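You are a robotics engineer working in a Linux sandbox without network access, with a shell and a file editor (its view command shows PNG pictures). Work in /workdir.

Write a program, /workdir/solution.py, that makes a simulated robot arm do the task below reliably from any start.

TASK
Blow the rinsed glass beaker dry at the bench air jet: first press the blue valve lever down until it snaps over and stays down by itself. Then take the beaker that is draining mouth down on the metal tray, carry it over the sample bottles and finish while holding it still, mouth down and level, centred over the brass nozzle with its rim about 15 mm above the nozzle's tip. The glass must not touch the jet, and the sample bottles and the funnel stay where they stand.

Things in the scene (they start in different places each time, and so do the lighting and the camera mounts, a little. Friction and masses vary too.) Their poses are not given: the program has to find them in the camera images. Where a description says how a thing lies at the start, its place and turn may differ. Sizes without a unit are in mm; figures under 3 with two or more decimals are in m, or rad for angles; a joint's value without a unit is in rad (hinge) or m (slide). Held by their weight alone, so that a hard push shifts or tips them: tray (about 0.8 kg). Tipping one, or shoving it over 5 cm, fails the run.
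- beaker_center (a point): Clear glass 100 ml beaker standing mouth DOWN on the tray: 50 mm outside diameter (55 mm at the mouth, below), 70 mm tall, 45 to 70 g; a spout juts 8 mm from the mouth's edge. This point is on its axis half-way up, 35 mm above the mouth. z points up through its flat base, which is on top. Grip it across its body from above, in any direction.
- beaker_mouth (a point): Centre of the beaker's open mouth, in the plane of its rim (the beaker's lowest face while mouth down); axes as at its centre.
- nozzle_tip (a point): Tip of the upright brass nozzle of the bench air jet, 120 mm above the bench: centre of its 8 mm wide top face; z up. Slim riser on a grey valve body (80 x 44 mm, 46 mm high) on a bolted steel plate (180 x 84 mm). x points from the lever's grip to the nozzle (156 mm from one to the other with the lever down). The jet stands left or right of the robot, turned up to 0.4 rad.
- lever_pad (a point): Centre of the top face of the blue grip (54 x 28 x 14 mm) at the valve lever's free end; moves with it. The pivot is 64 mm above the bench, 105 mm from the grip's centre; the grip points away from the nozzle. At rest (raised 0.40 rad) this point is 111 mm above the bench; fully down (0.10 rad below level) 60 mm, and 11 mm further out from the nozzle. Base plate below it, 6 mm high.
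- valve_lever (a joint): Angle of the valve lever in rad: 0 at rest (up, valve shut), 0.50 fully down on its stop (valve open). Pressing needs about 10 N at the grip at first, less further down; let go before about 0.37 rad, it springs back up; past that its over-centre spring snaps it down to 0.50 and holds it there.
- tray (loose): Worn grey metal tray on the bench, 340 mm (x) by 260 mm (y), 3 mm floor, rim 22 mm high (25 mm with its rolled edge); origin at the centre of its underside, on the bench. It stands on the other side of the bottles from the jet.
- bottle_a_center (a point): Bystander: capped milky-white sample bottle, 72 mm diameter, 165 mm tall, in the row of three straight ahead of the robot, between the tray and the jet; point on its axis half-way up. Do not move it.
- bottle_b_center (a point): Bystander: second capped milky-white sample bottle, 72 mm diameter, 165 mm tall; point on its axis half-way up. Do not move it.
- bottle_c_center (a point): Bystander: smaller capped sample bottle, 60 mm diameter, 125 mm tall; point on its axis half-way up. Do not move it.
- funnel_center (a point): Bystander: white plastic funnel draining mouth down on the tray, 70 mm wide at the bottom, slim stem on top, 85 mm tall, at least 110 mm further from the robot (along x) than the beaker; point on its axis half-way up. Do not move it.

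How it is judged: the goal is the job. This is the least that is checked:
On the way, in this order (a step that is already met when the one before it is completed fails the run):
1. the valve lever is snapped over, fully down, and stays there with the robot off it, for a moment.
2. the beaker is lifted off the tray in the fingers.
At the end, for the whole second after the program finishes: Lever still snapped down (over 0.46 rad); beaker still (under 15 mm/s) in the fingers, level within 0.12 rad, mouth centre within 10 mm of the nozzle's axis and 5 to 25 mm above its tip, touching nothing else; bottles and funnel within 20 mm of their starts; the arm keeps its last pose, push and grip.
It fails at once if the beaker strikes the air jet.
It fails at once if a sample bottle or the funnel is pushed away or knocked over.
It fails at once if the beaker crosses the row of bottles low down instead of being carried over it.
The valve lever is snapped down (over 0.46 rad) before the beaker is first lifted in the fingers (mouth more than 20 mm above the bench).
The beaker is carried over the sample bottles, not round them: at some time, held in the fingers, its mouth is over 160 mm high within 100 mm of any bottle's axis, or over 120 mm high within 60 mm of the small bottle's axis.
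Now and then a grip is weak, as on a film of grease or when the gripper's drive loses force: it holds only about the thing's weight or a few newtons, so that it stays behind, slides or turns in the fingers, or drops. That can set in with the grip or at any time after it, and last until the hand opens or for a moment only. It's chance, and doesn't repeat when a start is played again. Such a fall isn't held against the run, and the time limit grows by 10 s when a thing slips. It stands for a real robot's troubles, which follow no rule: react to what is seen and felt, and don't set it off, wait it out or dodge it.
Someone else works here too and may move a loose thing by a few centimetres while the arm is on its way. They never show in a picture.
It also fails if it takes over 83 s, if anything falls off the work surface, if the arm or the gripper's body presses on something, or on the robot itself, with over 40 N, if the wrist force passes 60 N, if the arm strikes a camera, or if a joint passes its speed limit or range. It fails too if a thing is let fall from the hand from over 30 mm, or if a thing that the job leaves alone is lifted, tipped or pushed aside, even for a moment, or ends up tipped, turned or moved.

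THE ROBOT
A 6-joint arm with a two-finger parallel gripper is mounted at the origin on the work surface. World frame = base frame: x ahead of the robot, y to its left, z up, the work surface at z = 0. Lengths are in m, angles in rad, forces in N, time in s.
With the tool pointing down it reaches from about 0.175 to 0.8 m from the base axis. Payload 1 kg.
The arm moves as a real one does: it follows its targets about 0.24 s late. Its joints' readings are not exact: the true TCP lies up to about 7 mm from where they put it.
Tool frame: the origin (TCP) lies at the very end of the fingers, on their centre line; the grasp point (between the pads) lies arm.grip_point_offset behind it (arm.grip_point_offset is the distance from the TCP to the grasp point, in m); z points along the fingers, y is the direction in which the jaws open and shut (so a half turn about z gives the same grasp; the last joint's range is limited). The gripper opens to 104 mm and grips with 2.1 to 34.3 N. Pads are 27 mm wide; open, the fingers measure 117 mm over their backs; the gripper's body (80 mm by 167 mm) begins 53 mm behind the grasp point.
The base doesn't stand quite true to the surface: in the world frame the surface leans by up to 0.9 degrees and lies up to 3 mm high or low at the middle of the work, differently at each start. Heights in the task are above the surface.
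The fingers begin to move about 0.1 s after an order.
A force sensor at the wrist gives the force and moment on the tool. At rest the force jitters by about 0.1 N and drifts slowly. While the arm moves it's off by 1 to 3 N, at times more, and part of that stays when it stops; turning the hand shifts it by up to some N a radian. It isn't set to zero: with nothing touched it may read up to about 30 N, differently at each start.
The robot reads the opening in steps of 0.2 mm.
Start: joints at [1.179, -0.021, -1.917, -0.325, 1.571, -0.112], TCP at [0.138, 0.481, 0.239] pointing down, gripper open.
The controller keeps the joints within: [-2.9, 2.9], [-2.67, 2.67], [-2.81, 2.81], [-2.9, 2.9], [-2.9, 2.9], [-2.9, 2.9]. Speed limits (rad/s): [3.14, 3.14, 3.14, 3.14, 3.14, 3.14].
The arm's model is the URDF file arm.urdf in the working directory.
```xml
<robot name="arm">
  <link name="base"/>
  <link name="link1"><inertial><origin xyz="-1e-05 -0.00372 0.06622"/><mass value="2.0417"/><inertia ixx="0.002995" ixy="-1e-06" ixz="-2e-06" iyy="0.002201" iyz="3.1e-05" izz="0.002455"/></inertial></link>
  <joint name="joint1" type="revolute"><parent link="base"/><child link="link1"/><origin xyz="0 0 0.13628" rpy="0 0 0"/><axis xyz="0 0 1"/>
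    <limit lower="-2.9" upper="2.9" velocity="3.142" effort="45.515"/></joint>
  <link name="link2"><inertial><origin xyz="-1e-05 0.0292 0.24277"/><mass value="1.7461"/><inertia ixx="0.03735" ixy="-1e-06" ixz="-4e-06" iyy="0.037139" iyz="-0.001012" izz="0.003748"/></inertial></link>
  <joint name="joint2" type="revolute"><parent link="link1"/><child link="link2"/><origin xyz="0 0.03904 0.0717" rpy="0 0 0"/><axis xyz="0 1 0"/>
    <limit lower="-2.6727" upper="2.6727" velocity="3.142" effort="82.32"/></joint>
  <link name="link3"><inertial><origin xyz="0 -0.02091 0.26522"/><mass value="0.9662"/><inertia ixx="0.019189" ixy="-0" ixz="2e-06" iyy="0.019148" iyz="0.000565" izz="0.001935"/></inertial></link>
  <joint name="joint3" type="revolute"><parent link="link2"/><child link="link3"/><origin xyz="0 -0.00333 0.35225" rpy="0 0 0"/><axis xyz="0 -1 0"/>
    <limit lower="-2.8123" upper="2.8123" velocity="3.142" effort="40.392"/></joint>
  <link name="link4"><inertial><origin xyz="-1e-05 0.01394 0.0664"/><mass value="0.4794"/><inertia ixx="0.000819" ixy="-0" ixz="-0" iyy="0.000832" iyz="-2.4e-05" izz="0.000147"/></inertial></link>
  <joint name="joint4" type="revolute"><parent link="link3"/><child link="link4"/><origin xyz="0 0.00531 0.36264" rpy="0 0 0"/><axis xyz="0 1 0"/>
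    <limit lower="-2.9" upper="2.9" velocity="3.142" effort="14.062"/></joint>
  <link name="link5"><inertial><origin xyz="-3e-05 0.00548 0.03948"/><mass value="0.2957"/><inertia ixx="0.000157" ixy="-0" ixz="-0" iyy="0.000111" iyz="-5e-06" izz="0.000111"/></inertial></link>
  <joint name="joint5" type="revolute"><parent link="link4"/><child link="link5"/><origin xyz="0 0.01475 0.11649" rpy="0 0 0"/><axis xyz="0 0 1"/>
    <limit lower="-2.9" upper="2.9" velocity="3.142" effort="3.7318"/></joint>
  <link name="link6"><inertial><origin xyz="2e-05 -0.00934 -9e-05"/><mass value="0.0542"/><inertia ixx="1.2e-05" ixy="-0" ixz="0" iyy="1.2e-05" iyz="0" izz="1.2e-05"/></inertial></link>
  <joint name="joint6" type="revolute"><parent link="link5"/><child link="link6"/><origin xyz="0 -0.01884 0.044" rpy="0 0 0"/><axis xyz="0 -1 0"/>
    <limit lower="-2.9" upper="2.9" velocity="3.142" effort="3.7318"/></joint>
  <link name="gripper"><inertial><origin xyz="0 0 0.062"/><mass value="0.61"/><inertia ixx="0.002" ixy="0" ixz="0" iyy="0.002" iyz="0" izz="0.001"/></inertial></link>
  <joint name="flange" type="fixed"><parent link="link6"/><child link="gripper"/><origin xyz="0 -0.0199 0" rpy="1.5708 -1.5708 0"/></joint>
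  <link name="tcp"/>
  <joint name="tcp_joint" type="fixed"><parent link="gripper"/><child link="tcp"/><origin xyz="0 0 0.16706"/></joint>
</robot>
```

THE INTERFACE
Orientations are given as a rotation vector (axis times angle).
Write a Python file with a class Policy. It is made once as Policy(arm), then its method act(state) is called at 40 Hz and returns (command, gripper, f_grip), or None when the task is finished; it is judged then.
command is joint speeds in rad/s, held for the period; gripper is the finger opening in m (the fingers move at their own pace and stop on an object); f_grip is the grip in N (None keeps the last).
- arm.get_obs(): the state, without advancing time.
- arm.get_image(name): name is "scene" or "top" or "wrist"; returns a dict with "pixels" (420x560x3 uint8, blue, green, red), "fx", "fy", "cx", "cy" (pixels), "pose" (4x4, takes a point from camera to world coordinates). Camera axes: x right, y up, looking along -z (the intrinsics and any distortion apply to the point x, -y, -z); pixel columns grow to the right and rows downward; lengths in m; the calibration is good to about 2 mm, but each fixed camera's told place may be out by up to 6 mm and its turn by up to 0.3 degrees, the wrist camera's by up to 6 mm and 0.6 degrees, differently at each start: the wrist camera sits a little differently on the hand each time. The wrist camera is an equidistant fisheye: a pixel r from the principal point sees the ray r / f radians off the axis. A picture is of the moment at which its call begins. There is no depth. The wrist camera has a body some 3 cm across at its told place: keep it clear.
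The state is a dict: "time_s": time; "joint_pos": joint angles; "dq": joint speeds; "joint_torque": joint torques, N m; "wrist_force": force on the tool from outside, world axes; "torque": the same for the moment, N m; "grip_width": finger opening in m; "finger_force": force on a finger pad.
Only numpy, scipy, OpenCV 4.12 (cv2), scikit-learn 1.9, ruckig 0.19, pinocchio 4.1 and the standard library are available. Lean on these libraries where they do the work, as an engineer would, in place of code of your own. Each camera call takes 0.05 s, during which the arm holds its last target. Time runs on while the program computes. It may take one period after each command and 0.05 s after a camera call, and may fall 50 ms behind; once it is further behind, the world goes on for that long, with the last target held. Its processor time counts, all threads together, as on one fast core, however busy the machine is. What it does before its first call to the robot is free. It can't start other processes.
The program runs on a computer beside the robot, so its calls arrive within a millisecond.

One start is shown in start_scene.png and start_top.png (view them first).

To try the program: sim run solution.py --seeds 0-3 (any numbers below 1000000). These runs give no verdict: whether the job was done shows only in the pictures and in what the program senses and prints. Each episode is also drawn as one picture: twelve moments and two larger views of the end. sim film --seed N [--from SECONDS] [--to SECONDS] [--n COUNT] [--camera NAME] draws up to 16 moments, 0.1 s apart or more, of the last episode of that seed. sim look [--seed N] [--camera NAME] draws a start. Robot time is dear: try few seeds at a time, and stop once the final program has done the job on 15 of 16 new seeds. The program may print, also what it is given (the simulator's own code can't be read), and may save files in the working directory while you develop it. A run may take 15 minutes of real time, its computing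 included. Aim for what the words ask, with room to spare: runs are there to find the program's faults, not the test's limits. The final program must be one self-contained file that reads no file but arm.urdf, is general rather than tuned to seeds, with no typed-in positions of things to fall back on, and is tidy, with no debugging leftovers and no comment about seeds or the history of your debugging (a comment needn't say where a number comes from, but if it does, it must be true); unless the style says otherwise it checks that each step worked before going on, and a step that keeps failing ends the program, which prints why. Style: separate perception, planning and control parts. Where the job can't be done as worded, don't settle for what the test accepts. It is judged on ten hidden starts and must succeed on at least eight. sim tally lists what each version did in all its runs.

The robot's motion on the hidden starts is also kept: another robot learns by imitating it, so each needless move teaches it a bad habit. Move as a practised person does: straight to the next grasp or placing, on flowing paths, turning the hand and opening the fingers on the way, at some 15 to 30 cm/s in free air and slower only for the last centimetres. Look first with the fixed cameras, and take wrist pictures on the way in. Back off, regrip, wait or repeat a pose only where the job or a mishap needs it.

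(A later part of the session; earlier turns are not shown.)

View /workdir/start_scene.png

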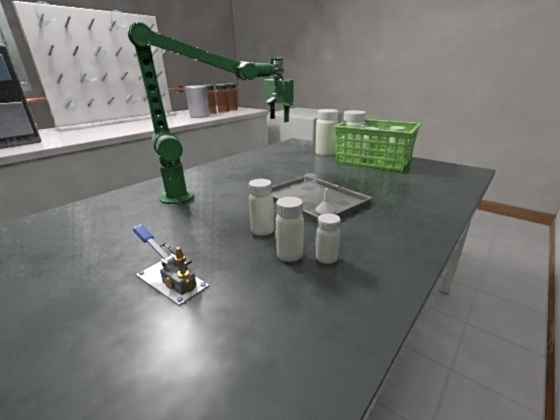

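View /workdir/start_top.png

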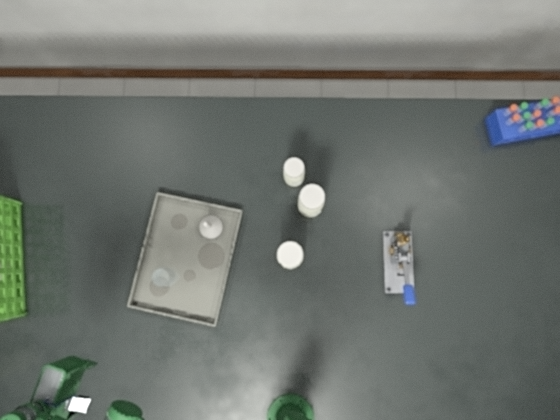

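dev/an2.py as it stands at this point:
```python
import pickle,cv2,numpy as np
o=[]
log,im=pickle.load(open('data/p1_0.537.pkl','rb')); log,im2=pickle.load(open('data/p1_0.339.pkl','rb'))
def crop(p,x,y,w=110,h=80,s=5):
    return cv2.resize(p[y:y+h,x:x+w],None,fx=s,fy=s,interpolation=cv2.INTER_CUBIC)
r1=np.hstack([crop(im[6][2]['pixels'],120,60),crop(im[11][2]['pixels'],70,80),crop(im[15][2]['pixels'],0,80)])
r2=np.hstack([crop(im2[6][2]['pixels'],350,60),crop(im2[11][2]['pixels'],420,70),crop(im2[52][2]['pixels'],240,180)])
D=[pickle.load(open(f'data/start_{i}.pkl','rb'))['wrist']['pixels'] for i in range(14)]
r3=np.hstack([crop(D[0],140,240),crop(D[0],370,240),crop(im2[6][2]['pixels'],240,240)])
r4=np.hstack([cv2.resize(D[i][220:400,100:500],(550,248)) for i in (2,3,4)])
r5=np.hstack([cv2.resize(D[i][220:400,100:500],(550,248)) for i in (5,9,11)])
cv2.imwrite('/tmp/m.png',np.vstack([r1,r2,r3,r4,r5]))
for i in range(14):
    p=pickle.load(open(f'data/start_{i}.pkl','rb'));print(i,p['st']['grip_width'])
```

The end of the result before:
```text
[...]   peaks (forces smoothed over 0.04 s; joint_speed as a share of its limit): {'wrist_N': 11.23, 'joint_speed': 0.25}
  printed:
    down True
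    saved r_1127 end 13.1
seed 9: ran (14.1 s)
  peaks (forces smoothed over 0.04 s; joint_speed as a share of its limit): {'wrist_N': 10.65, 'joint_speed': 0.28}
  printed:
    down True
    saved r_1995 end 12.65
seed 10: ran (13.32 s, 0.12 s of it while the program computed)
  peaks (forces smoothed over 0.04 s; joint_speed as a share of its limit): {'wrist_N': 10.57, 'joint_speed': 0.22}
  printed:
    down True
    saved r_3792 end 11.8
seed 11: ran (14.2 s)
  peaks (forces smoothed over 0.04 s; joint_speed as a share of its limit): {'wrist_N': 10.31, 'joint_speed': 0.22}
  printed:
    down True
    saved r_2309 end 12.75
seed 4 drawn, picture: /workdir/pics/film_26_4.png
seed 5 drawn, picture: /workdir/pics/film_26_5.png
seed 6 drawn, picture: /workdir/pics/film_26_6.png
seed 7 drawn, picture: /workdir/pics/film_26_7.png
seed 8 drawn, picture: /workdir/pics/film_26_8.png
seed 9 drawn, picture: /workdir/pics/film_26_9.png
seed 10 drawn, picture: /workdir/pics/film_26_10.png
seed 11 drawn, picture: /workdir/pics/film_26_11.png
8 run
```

```bash
cd /workdir; python -c "
exec(open('dev/lib.py').read())
o=[]
for n in 'r_1998 r_2024 r_2473 r_1626 r_1127 r_1995 r_3792 r_2309'.split():
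    d=load(n); w=[m for m in d['im'] if m['cam']=='wrist' and m['st']['finger_force']>0 and m['st']['grip_width']>.03]
    ff=np.array([(l[0]['finger_force'],l[0]['grip_width']*1000) for l in d['log'] if l[0]['time_s']>w[0]['t']])
    print(n,ff.min(0),ff.max(0),[ (m['mouth']*1000).round(1).tolist() for m in d['im'] if m['op']==GRIP_OPENING])
    o+=[lab(cv2.resize(m['img']['pixels'][170:390,220:400],None,fx=1.15,fy=1.15),f'{m[\"t\"]:.1f}') for m in [w[int(i)] for i in np.linspace(0,len(w)-1,9)]]
sheet(o,'/tmp/m.png',9,1); curves(d)
"
```

View /tmp/m.png

View /tmp/p.png

```text
r_1998 [ 8.8 48.6] [13.1 48.6] [[578.8, -287.0, 3.0], [588.9, -285.0, 1.7], [588.5, -285.8, 2.4], [587.2, -287.0, 0.3], [586.1, -287.2, -1.3], [586.1, -287.2, -0.7], [586.7, -287.4, 0.4]]
r_2024 [20.  49.7] [20.  49.7] [[535.1, -311.4, 3.0], [543.3, -307.0, -1.3], [545.1, -307.5, 1.9], [545.1, -307.5, 1.9], [540.4, -310.8, -8.6], [540.9, -311.0, -7.6], [540.9, -311.0, -7.6]]
r_2473 [20.  48.8] [20.  48.8] [[453.4, 297.4, 3.0], [452.0, 306.9, 3.9], [453.4, 305.7, 3.5], [453.4, 304.6, 1.3], [454.1, 304.6, 2.6], [454.1, 304.3, 2.5], [454.3, 304.6, 3.2]]
r_1626 [20.  49.7] [20.  49.7] [[601.4, 219.5, 3.0], [598.0, 230.5, 0.1], [598.6, 229.1, -0.3], [599.6, 227.7, 0.3], [600.5, 227.4, 1.7], [600.6, 227.4, 1.7], [600.8, 227.5, 1.9]]
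r_1127 [0.  0.5] [11.2 48.8] [[476.3, 280.4, 3.0], [473.3, 293.9, -1.4], [473.9, 293.8, -2.2], [473.9, 293.0, -3.4], [474.1, 292.3, -2.8], [474.5, 292.7, -1.9], [474.1, 292.6, -2.1]]
r_1995 [20.  49.5] [20.  49.5] [[579.7, 292.3, 3.0], [573.9, 296.5, -3.8], [574.5, 296.8, -8.0], [574.5, 296.8, -8.0], [574.9, 295.2, -6.1], [575.0, 295.3, -5.9], [574.9, 295.2, -5.8]]
r_3792 [20.  50.2] [20.  50.2] [[518.9, -279.7, 3.0], [523.7, -281.1, -0.9], [522.9, -283.0, -2.8], [522.0, -283.1, -2.8], [522.3, -283.5, -1.5], [522.6, -284.0, -0.5], [522.6, -284.0, -0.5]]
r_2309 [20.  50.2] [20.  50.2] [[510.5, -394.0, 3.0], [522.8, -393.6, -1.7], [522.9, -393.1, -2.0], [522.0, -392.0, -4.5], [521.8, -390.9, -4.4], [521.5, -390.6, -4.6], [521.7, -390.6, -4.2]]
```

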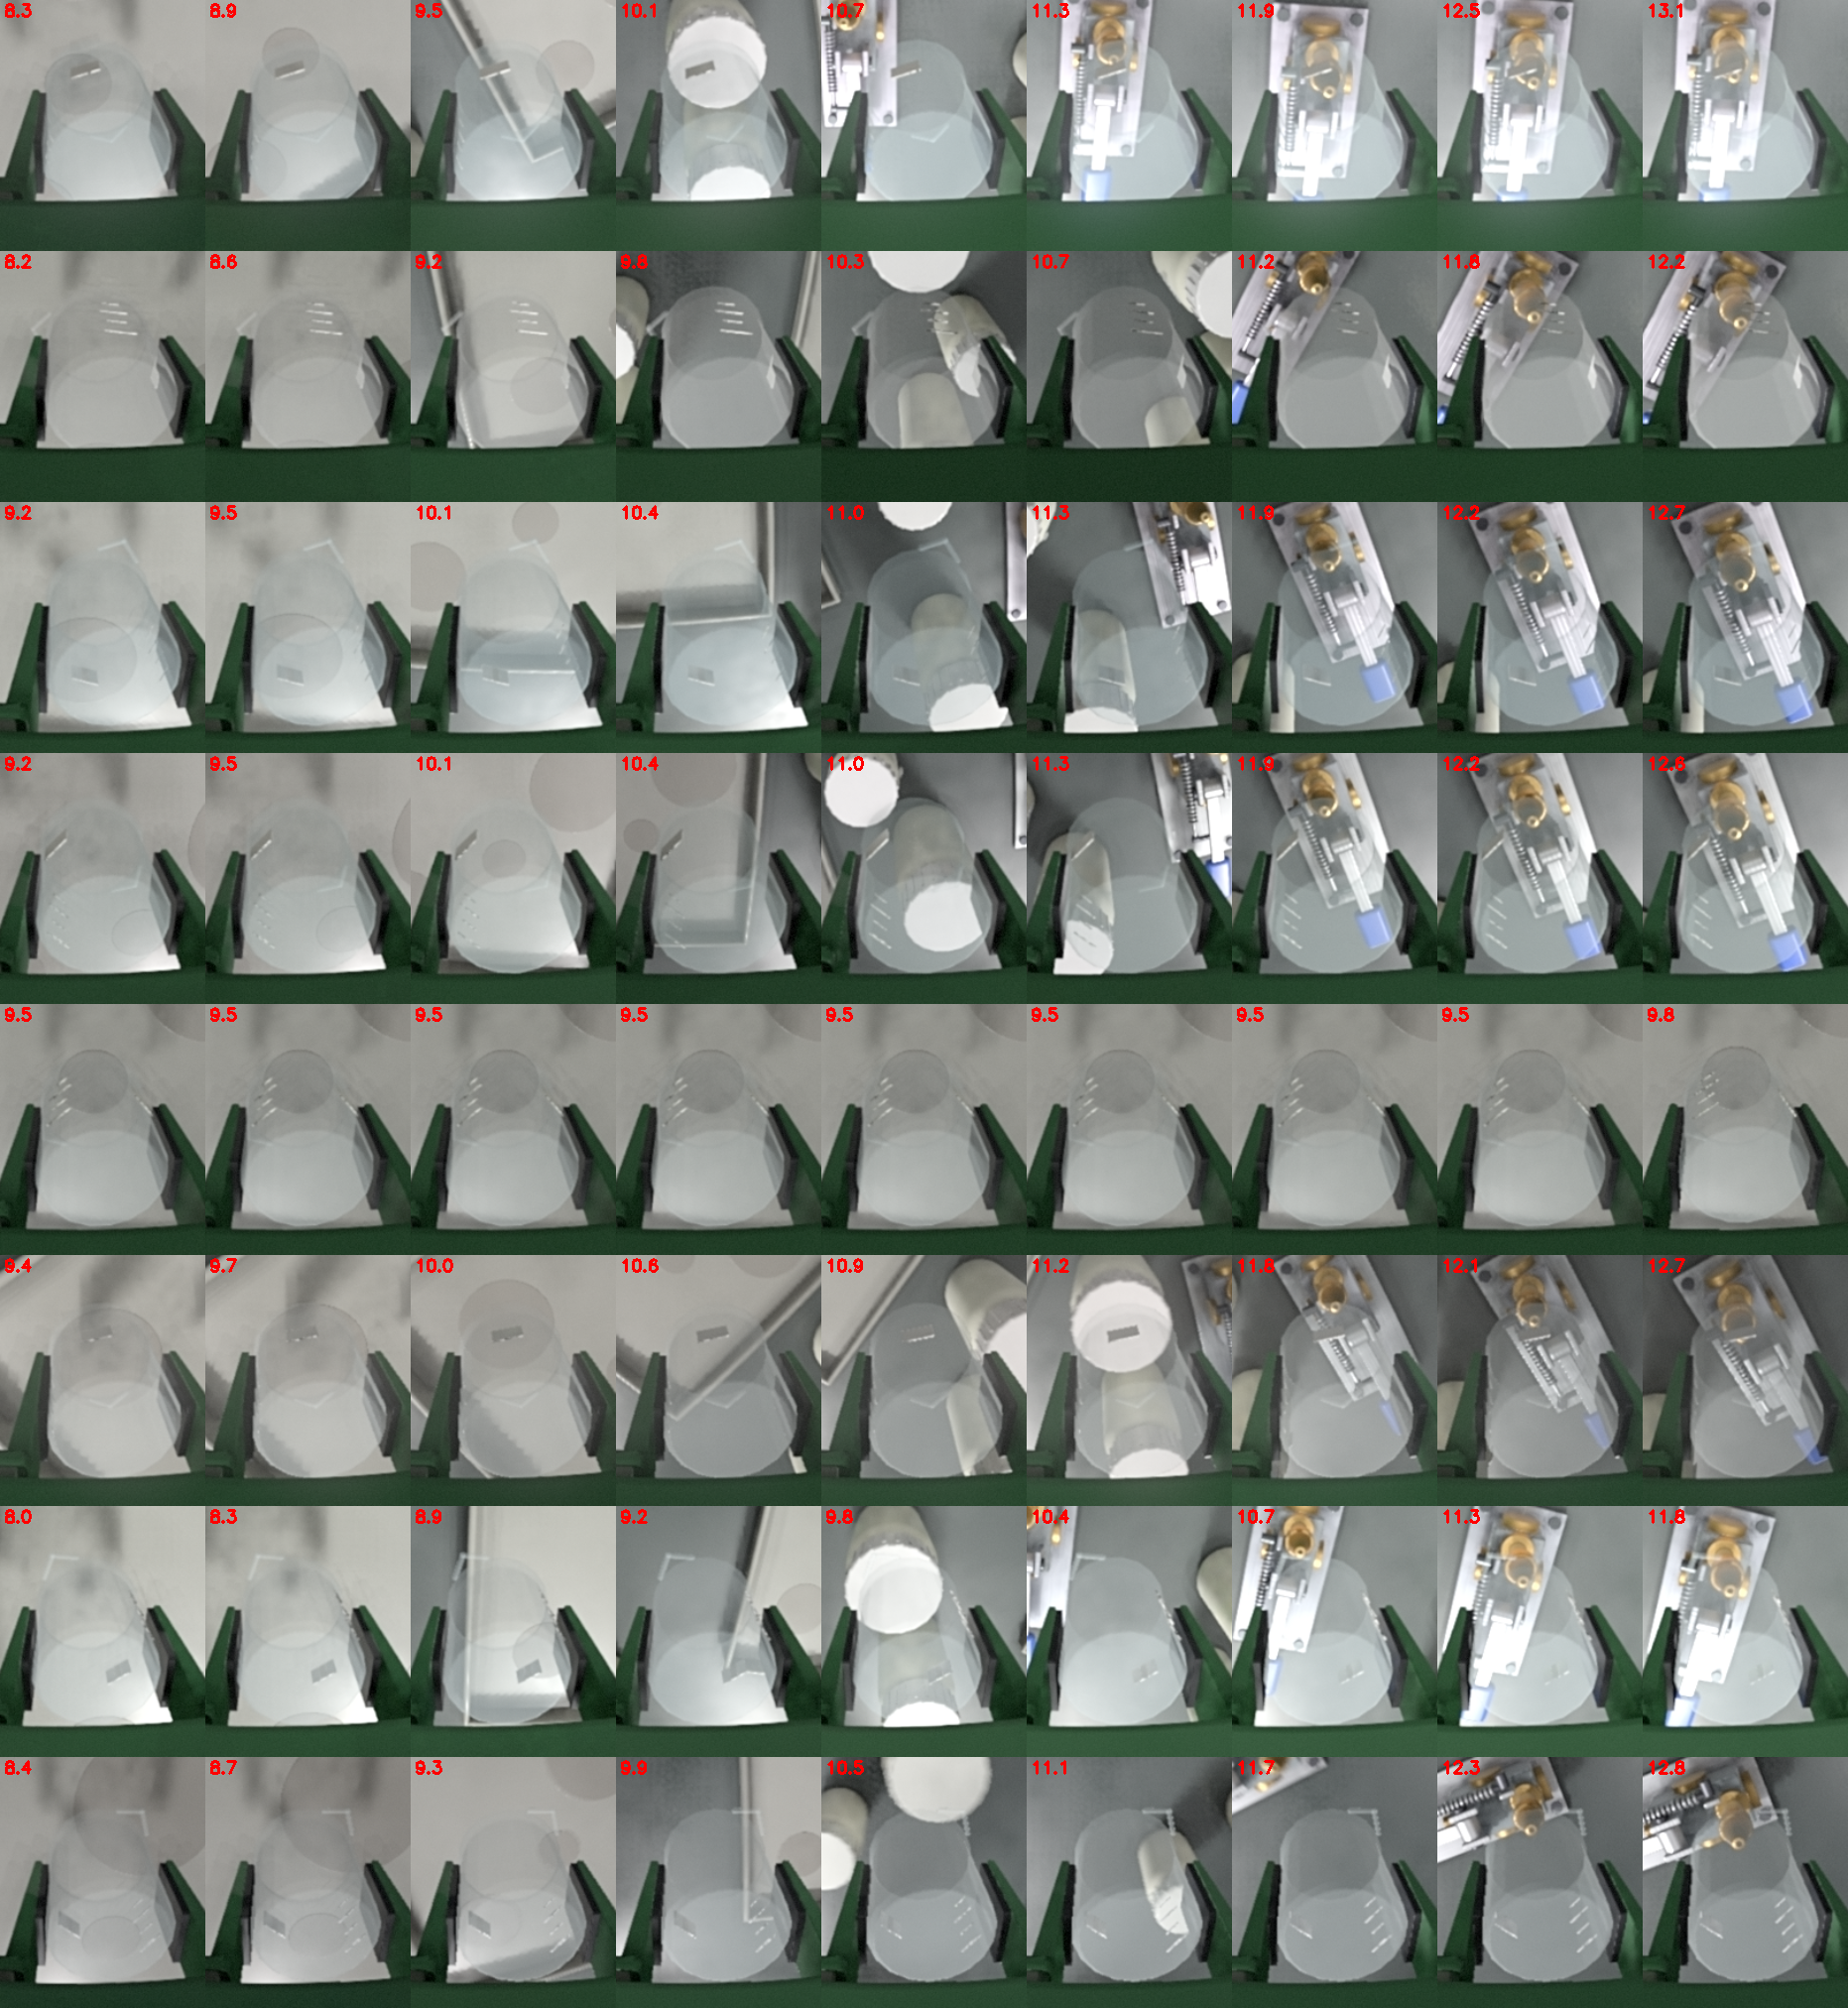

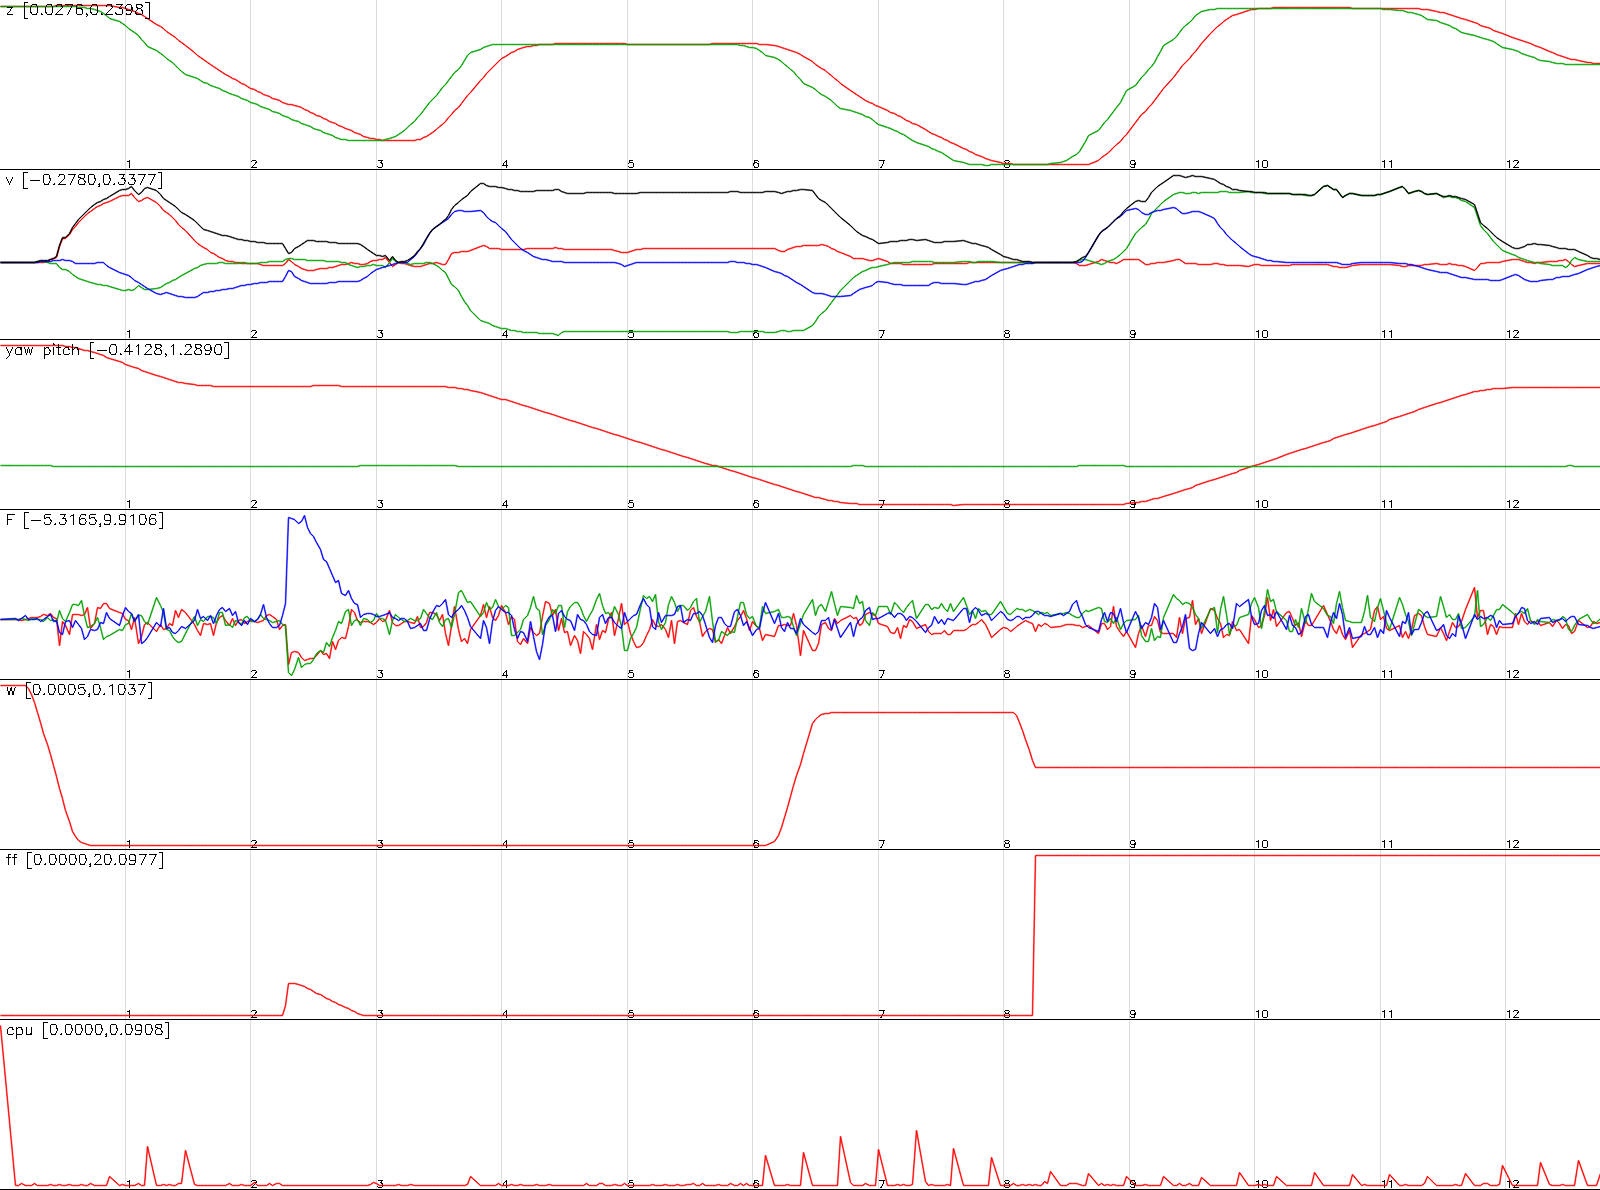

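```bash
cd /workdir; python -c "
exec(open('dev/lib.py').read())
for n in 'r_1998 r_1127'.split():
    d=load(n); L=[l for l in d['log'] if l[0]['time_s']>7 and l[0]['grip_width']<.07 and (l[0]['time_s']>9 or n=='r_1998')]
    print(n,[(round(l[0]['time_s'],2),round(K.pose(l[0]['joint_pos'])[2]*1000),round(l[0]['grip_width']*1000,1),round(l[0]['finger_force'],1)) for l in L[:40]+L[40::6]])
sheet([lab(m['img']['pixels'],f'{i} {m[\"t\"]:.1f}') for i,m in enumerate(d['im']) if m['t']>9.4][:6],'/tmp/m.png',3,1)
"
```

View /tmp/m.png

```text
r_1998 [(8.07, 33, 68.3, 0.0), (8.1, 33, 61.7, 0.0), (8.12, 33, 54.9, 0.0), (8.15, 32, 48.6, 19.0), (8.18, 32, 48.6, 20.0), (8.2, 32, 48.6, 20.0), (8.22, 32, 48.6, 20.0), (8.25, 32, 48.6, 20.0), (8.28, 32, 48.6, 20.0), (8.35, 32, 48.6, 13.1), (8.38, 32, 48.6, 10.1), (8.4, 32, 48.6, 9.2), (8.43, 32, 48.6, 8.9), (8.45, 32, 48.6, 8.8), (8.47, 32, 48.6, 8.8), (8.5, 32, 48.6, 8.8), (8.53, 32, 48.6, 8.8), (8.55, 33, 48.6, 8.8), (8.57, 33, 48.6, 8.8), (8.65, 38, 48.6, 8.8), (8.68, 41, 48.6, 8.8), (8.7, 44, 48.6, 8.8), (8.72, 47, 48.6, 8.8), (8.75, 50, 48.6, 8.8), (8.78, 54, 48.6, 8.8), (8.8, 58, 48.6, 8.8), (8.82, 62, 48.6, 8.8), (8.85, 67, 48.6, 8.8), (8.88, 71, 48.6, 8.8), (8.95, 86, 48.6, 8.8), (8.97, 92, 48.6, 8.8), (9.0, 97, 48.6, 8.8), (9.03, 102, 48.6, 8.8), (9.05, 107, 48.6, 8.8), (9.07, 112, 48.6, 8.8), (9.1, 116, 48.6, 8.8), (9.12, 121, 48.6, 8.8), (9.15, 126, 48.6, 8.8), (9.18, 131, 48.6, 8.8), (9.25, 147, 48.6, 8.8), (9.28, 152, 48.6, 8.8), (9.43, 180, 48.6, 8.8), (9.62, 214, 48.6, 8.8), (9.78, 228, 48.6, 8.8), (9.97, 233, 48.6, 8.8), (10.18, 236, 48.6, 8.8), (10.32, 237, 48.6, 8.8), (10.53, 234, 48.6, 8.8), (10.68, 229, 48.6, 8.8), (10.88, 217, 48.6, 8.8), (11.07, 205, 48.6, 8.8), (11.22, 196, 48.6, 8.8), (11.43, 182, 48.6, 8.8), (11.57, 174, 48.6, 8.8), (11.78, 166, 48.6, 8.8), (11.97, 166, 48.6, 8.8), (12.12, 165, 48.6, 8.8), (12.32, 165, 48.6, 8.8), (12.47, 165, 48.6, 8.8), (12.68, 165, 48.6, 8.8), (12.88, 166, 48.6, 8.8),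 (13.03, 166, 48.6, 8.8)]
r_1127 [(9.3, 30, 68.3, 0.0), (9.32, 30, 61.7, 0.0), (9.35, 30, 54.9, 0.0), (9.38, 30, 49.3, 20.4), (9.4, 30, 49.3, 20.0), (9.43, 30, 49.3, 20.0), (9.45, 30, 49.3, 20.0), (9.47, 30, 49.3, 20.0), (9.5, 30, 49.3, 20.0), (9.57, 30, 48.6, 11.2), (9.6, 30, 48.8, 4.7), (9.62, 30, 48.8, 2.4), (9.65, 30, 48.8, 1.9), (9.68, 30, 48.8, 1.7), (9.7, 30, 48.8, 1.7), (9.72, 30, 48.8, 1.7), (9.75, 30, 48.8, 1.7), (9.78, 31, 48.8, 1.7), (9.8, 32, 48.8, 1.7), (9.88, 37, 48.8, 1.7), (9.9, 40, 48.8, 1.7), (9.93, 43, 48.8, 1.7), (9.95, 46, 48.8, 1.7), (9.97, 49, 48.8, 1.7), (10.0, 53, 48.8, 1.7), (10.03, 57, 48.8, 1.7), (10.05, 61, 48.6, 1.7), (10.07, 65, 48.4, 0.7), (10.1, 70, 42.4, 0.0), (10.18, 84, 10.0, 0.0), (10.2, 89, 5.9, 0.0), (10.22, 94, 3.4, 0.0), (10.25, 98, 2.0, 0.0), (10.28, 103, 1.1, 0.0), (10.3, 108, 0.7, 0.0), (10.32, 113, 0.5, 0.0), (10.35, 117, 0.5, 0.0), (10.38, 122, 0.5, 0.0), (10.4, 127, 0.5, 0.0), (10.47, 143, 0.5, 0.0), (10.5, 148, 0.5, 0.0), (10.65, 177, 0.5, 0.0), (10.85, 213, 0.5, 0.0), (11.0, 227, 0.5, 0.0), (11.2, 235, 0.5, 0.0), (11.4, 236, 0.5, 0.0), (11.55, 236, 0.5, 0.0), (11.75, 234, 0.5, 0.0), (11.9, 229, 0.5, 0.0), (12.1, 217, 0.5, 0.0), (12.3, 204, 0.5, 0.0), (12.45, 196, 0.5, 0.0), (12.65, 182, 0.5, 0.0), (12.8, 174, 0.5, 0.0), (13.0, 167, 0.5, 0.0)]
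```

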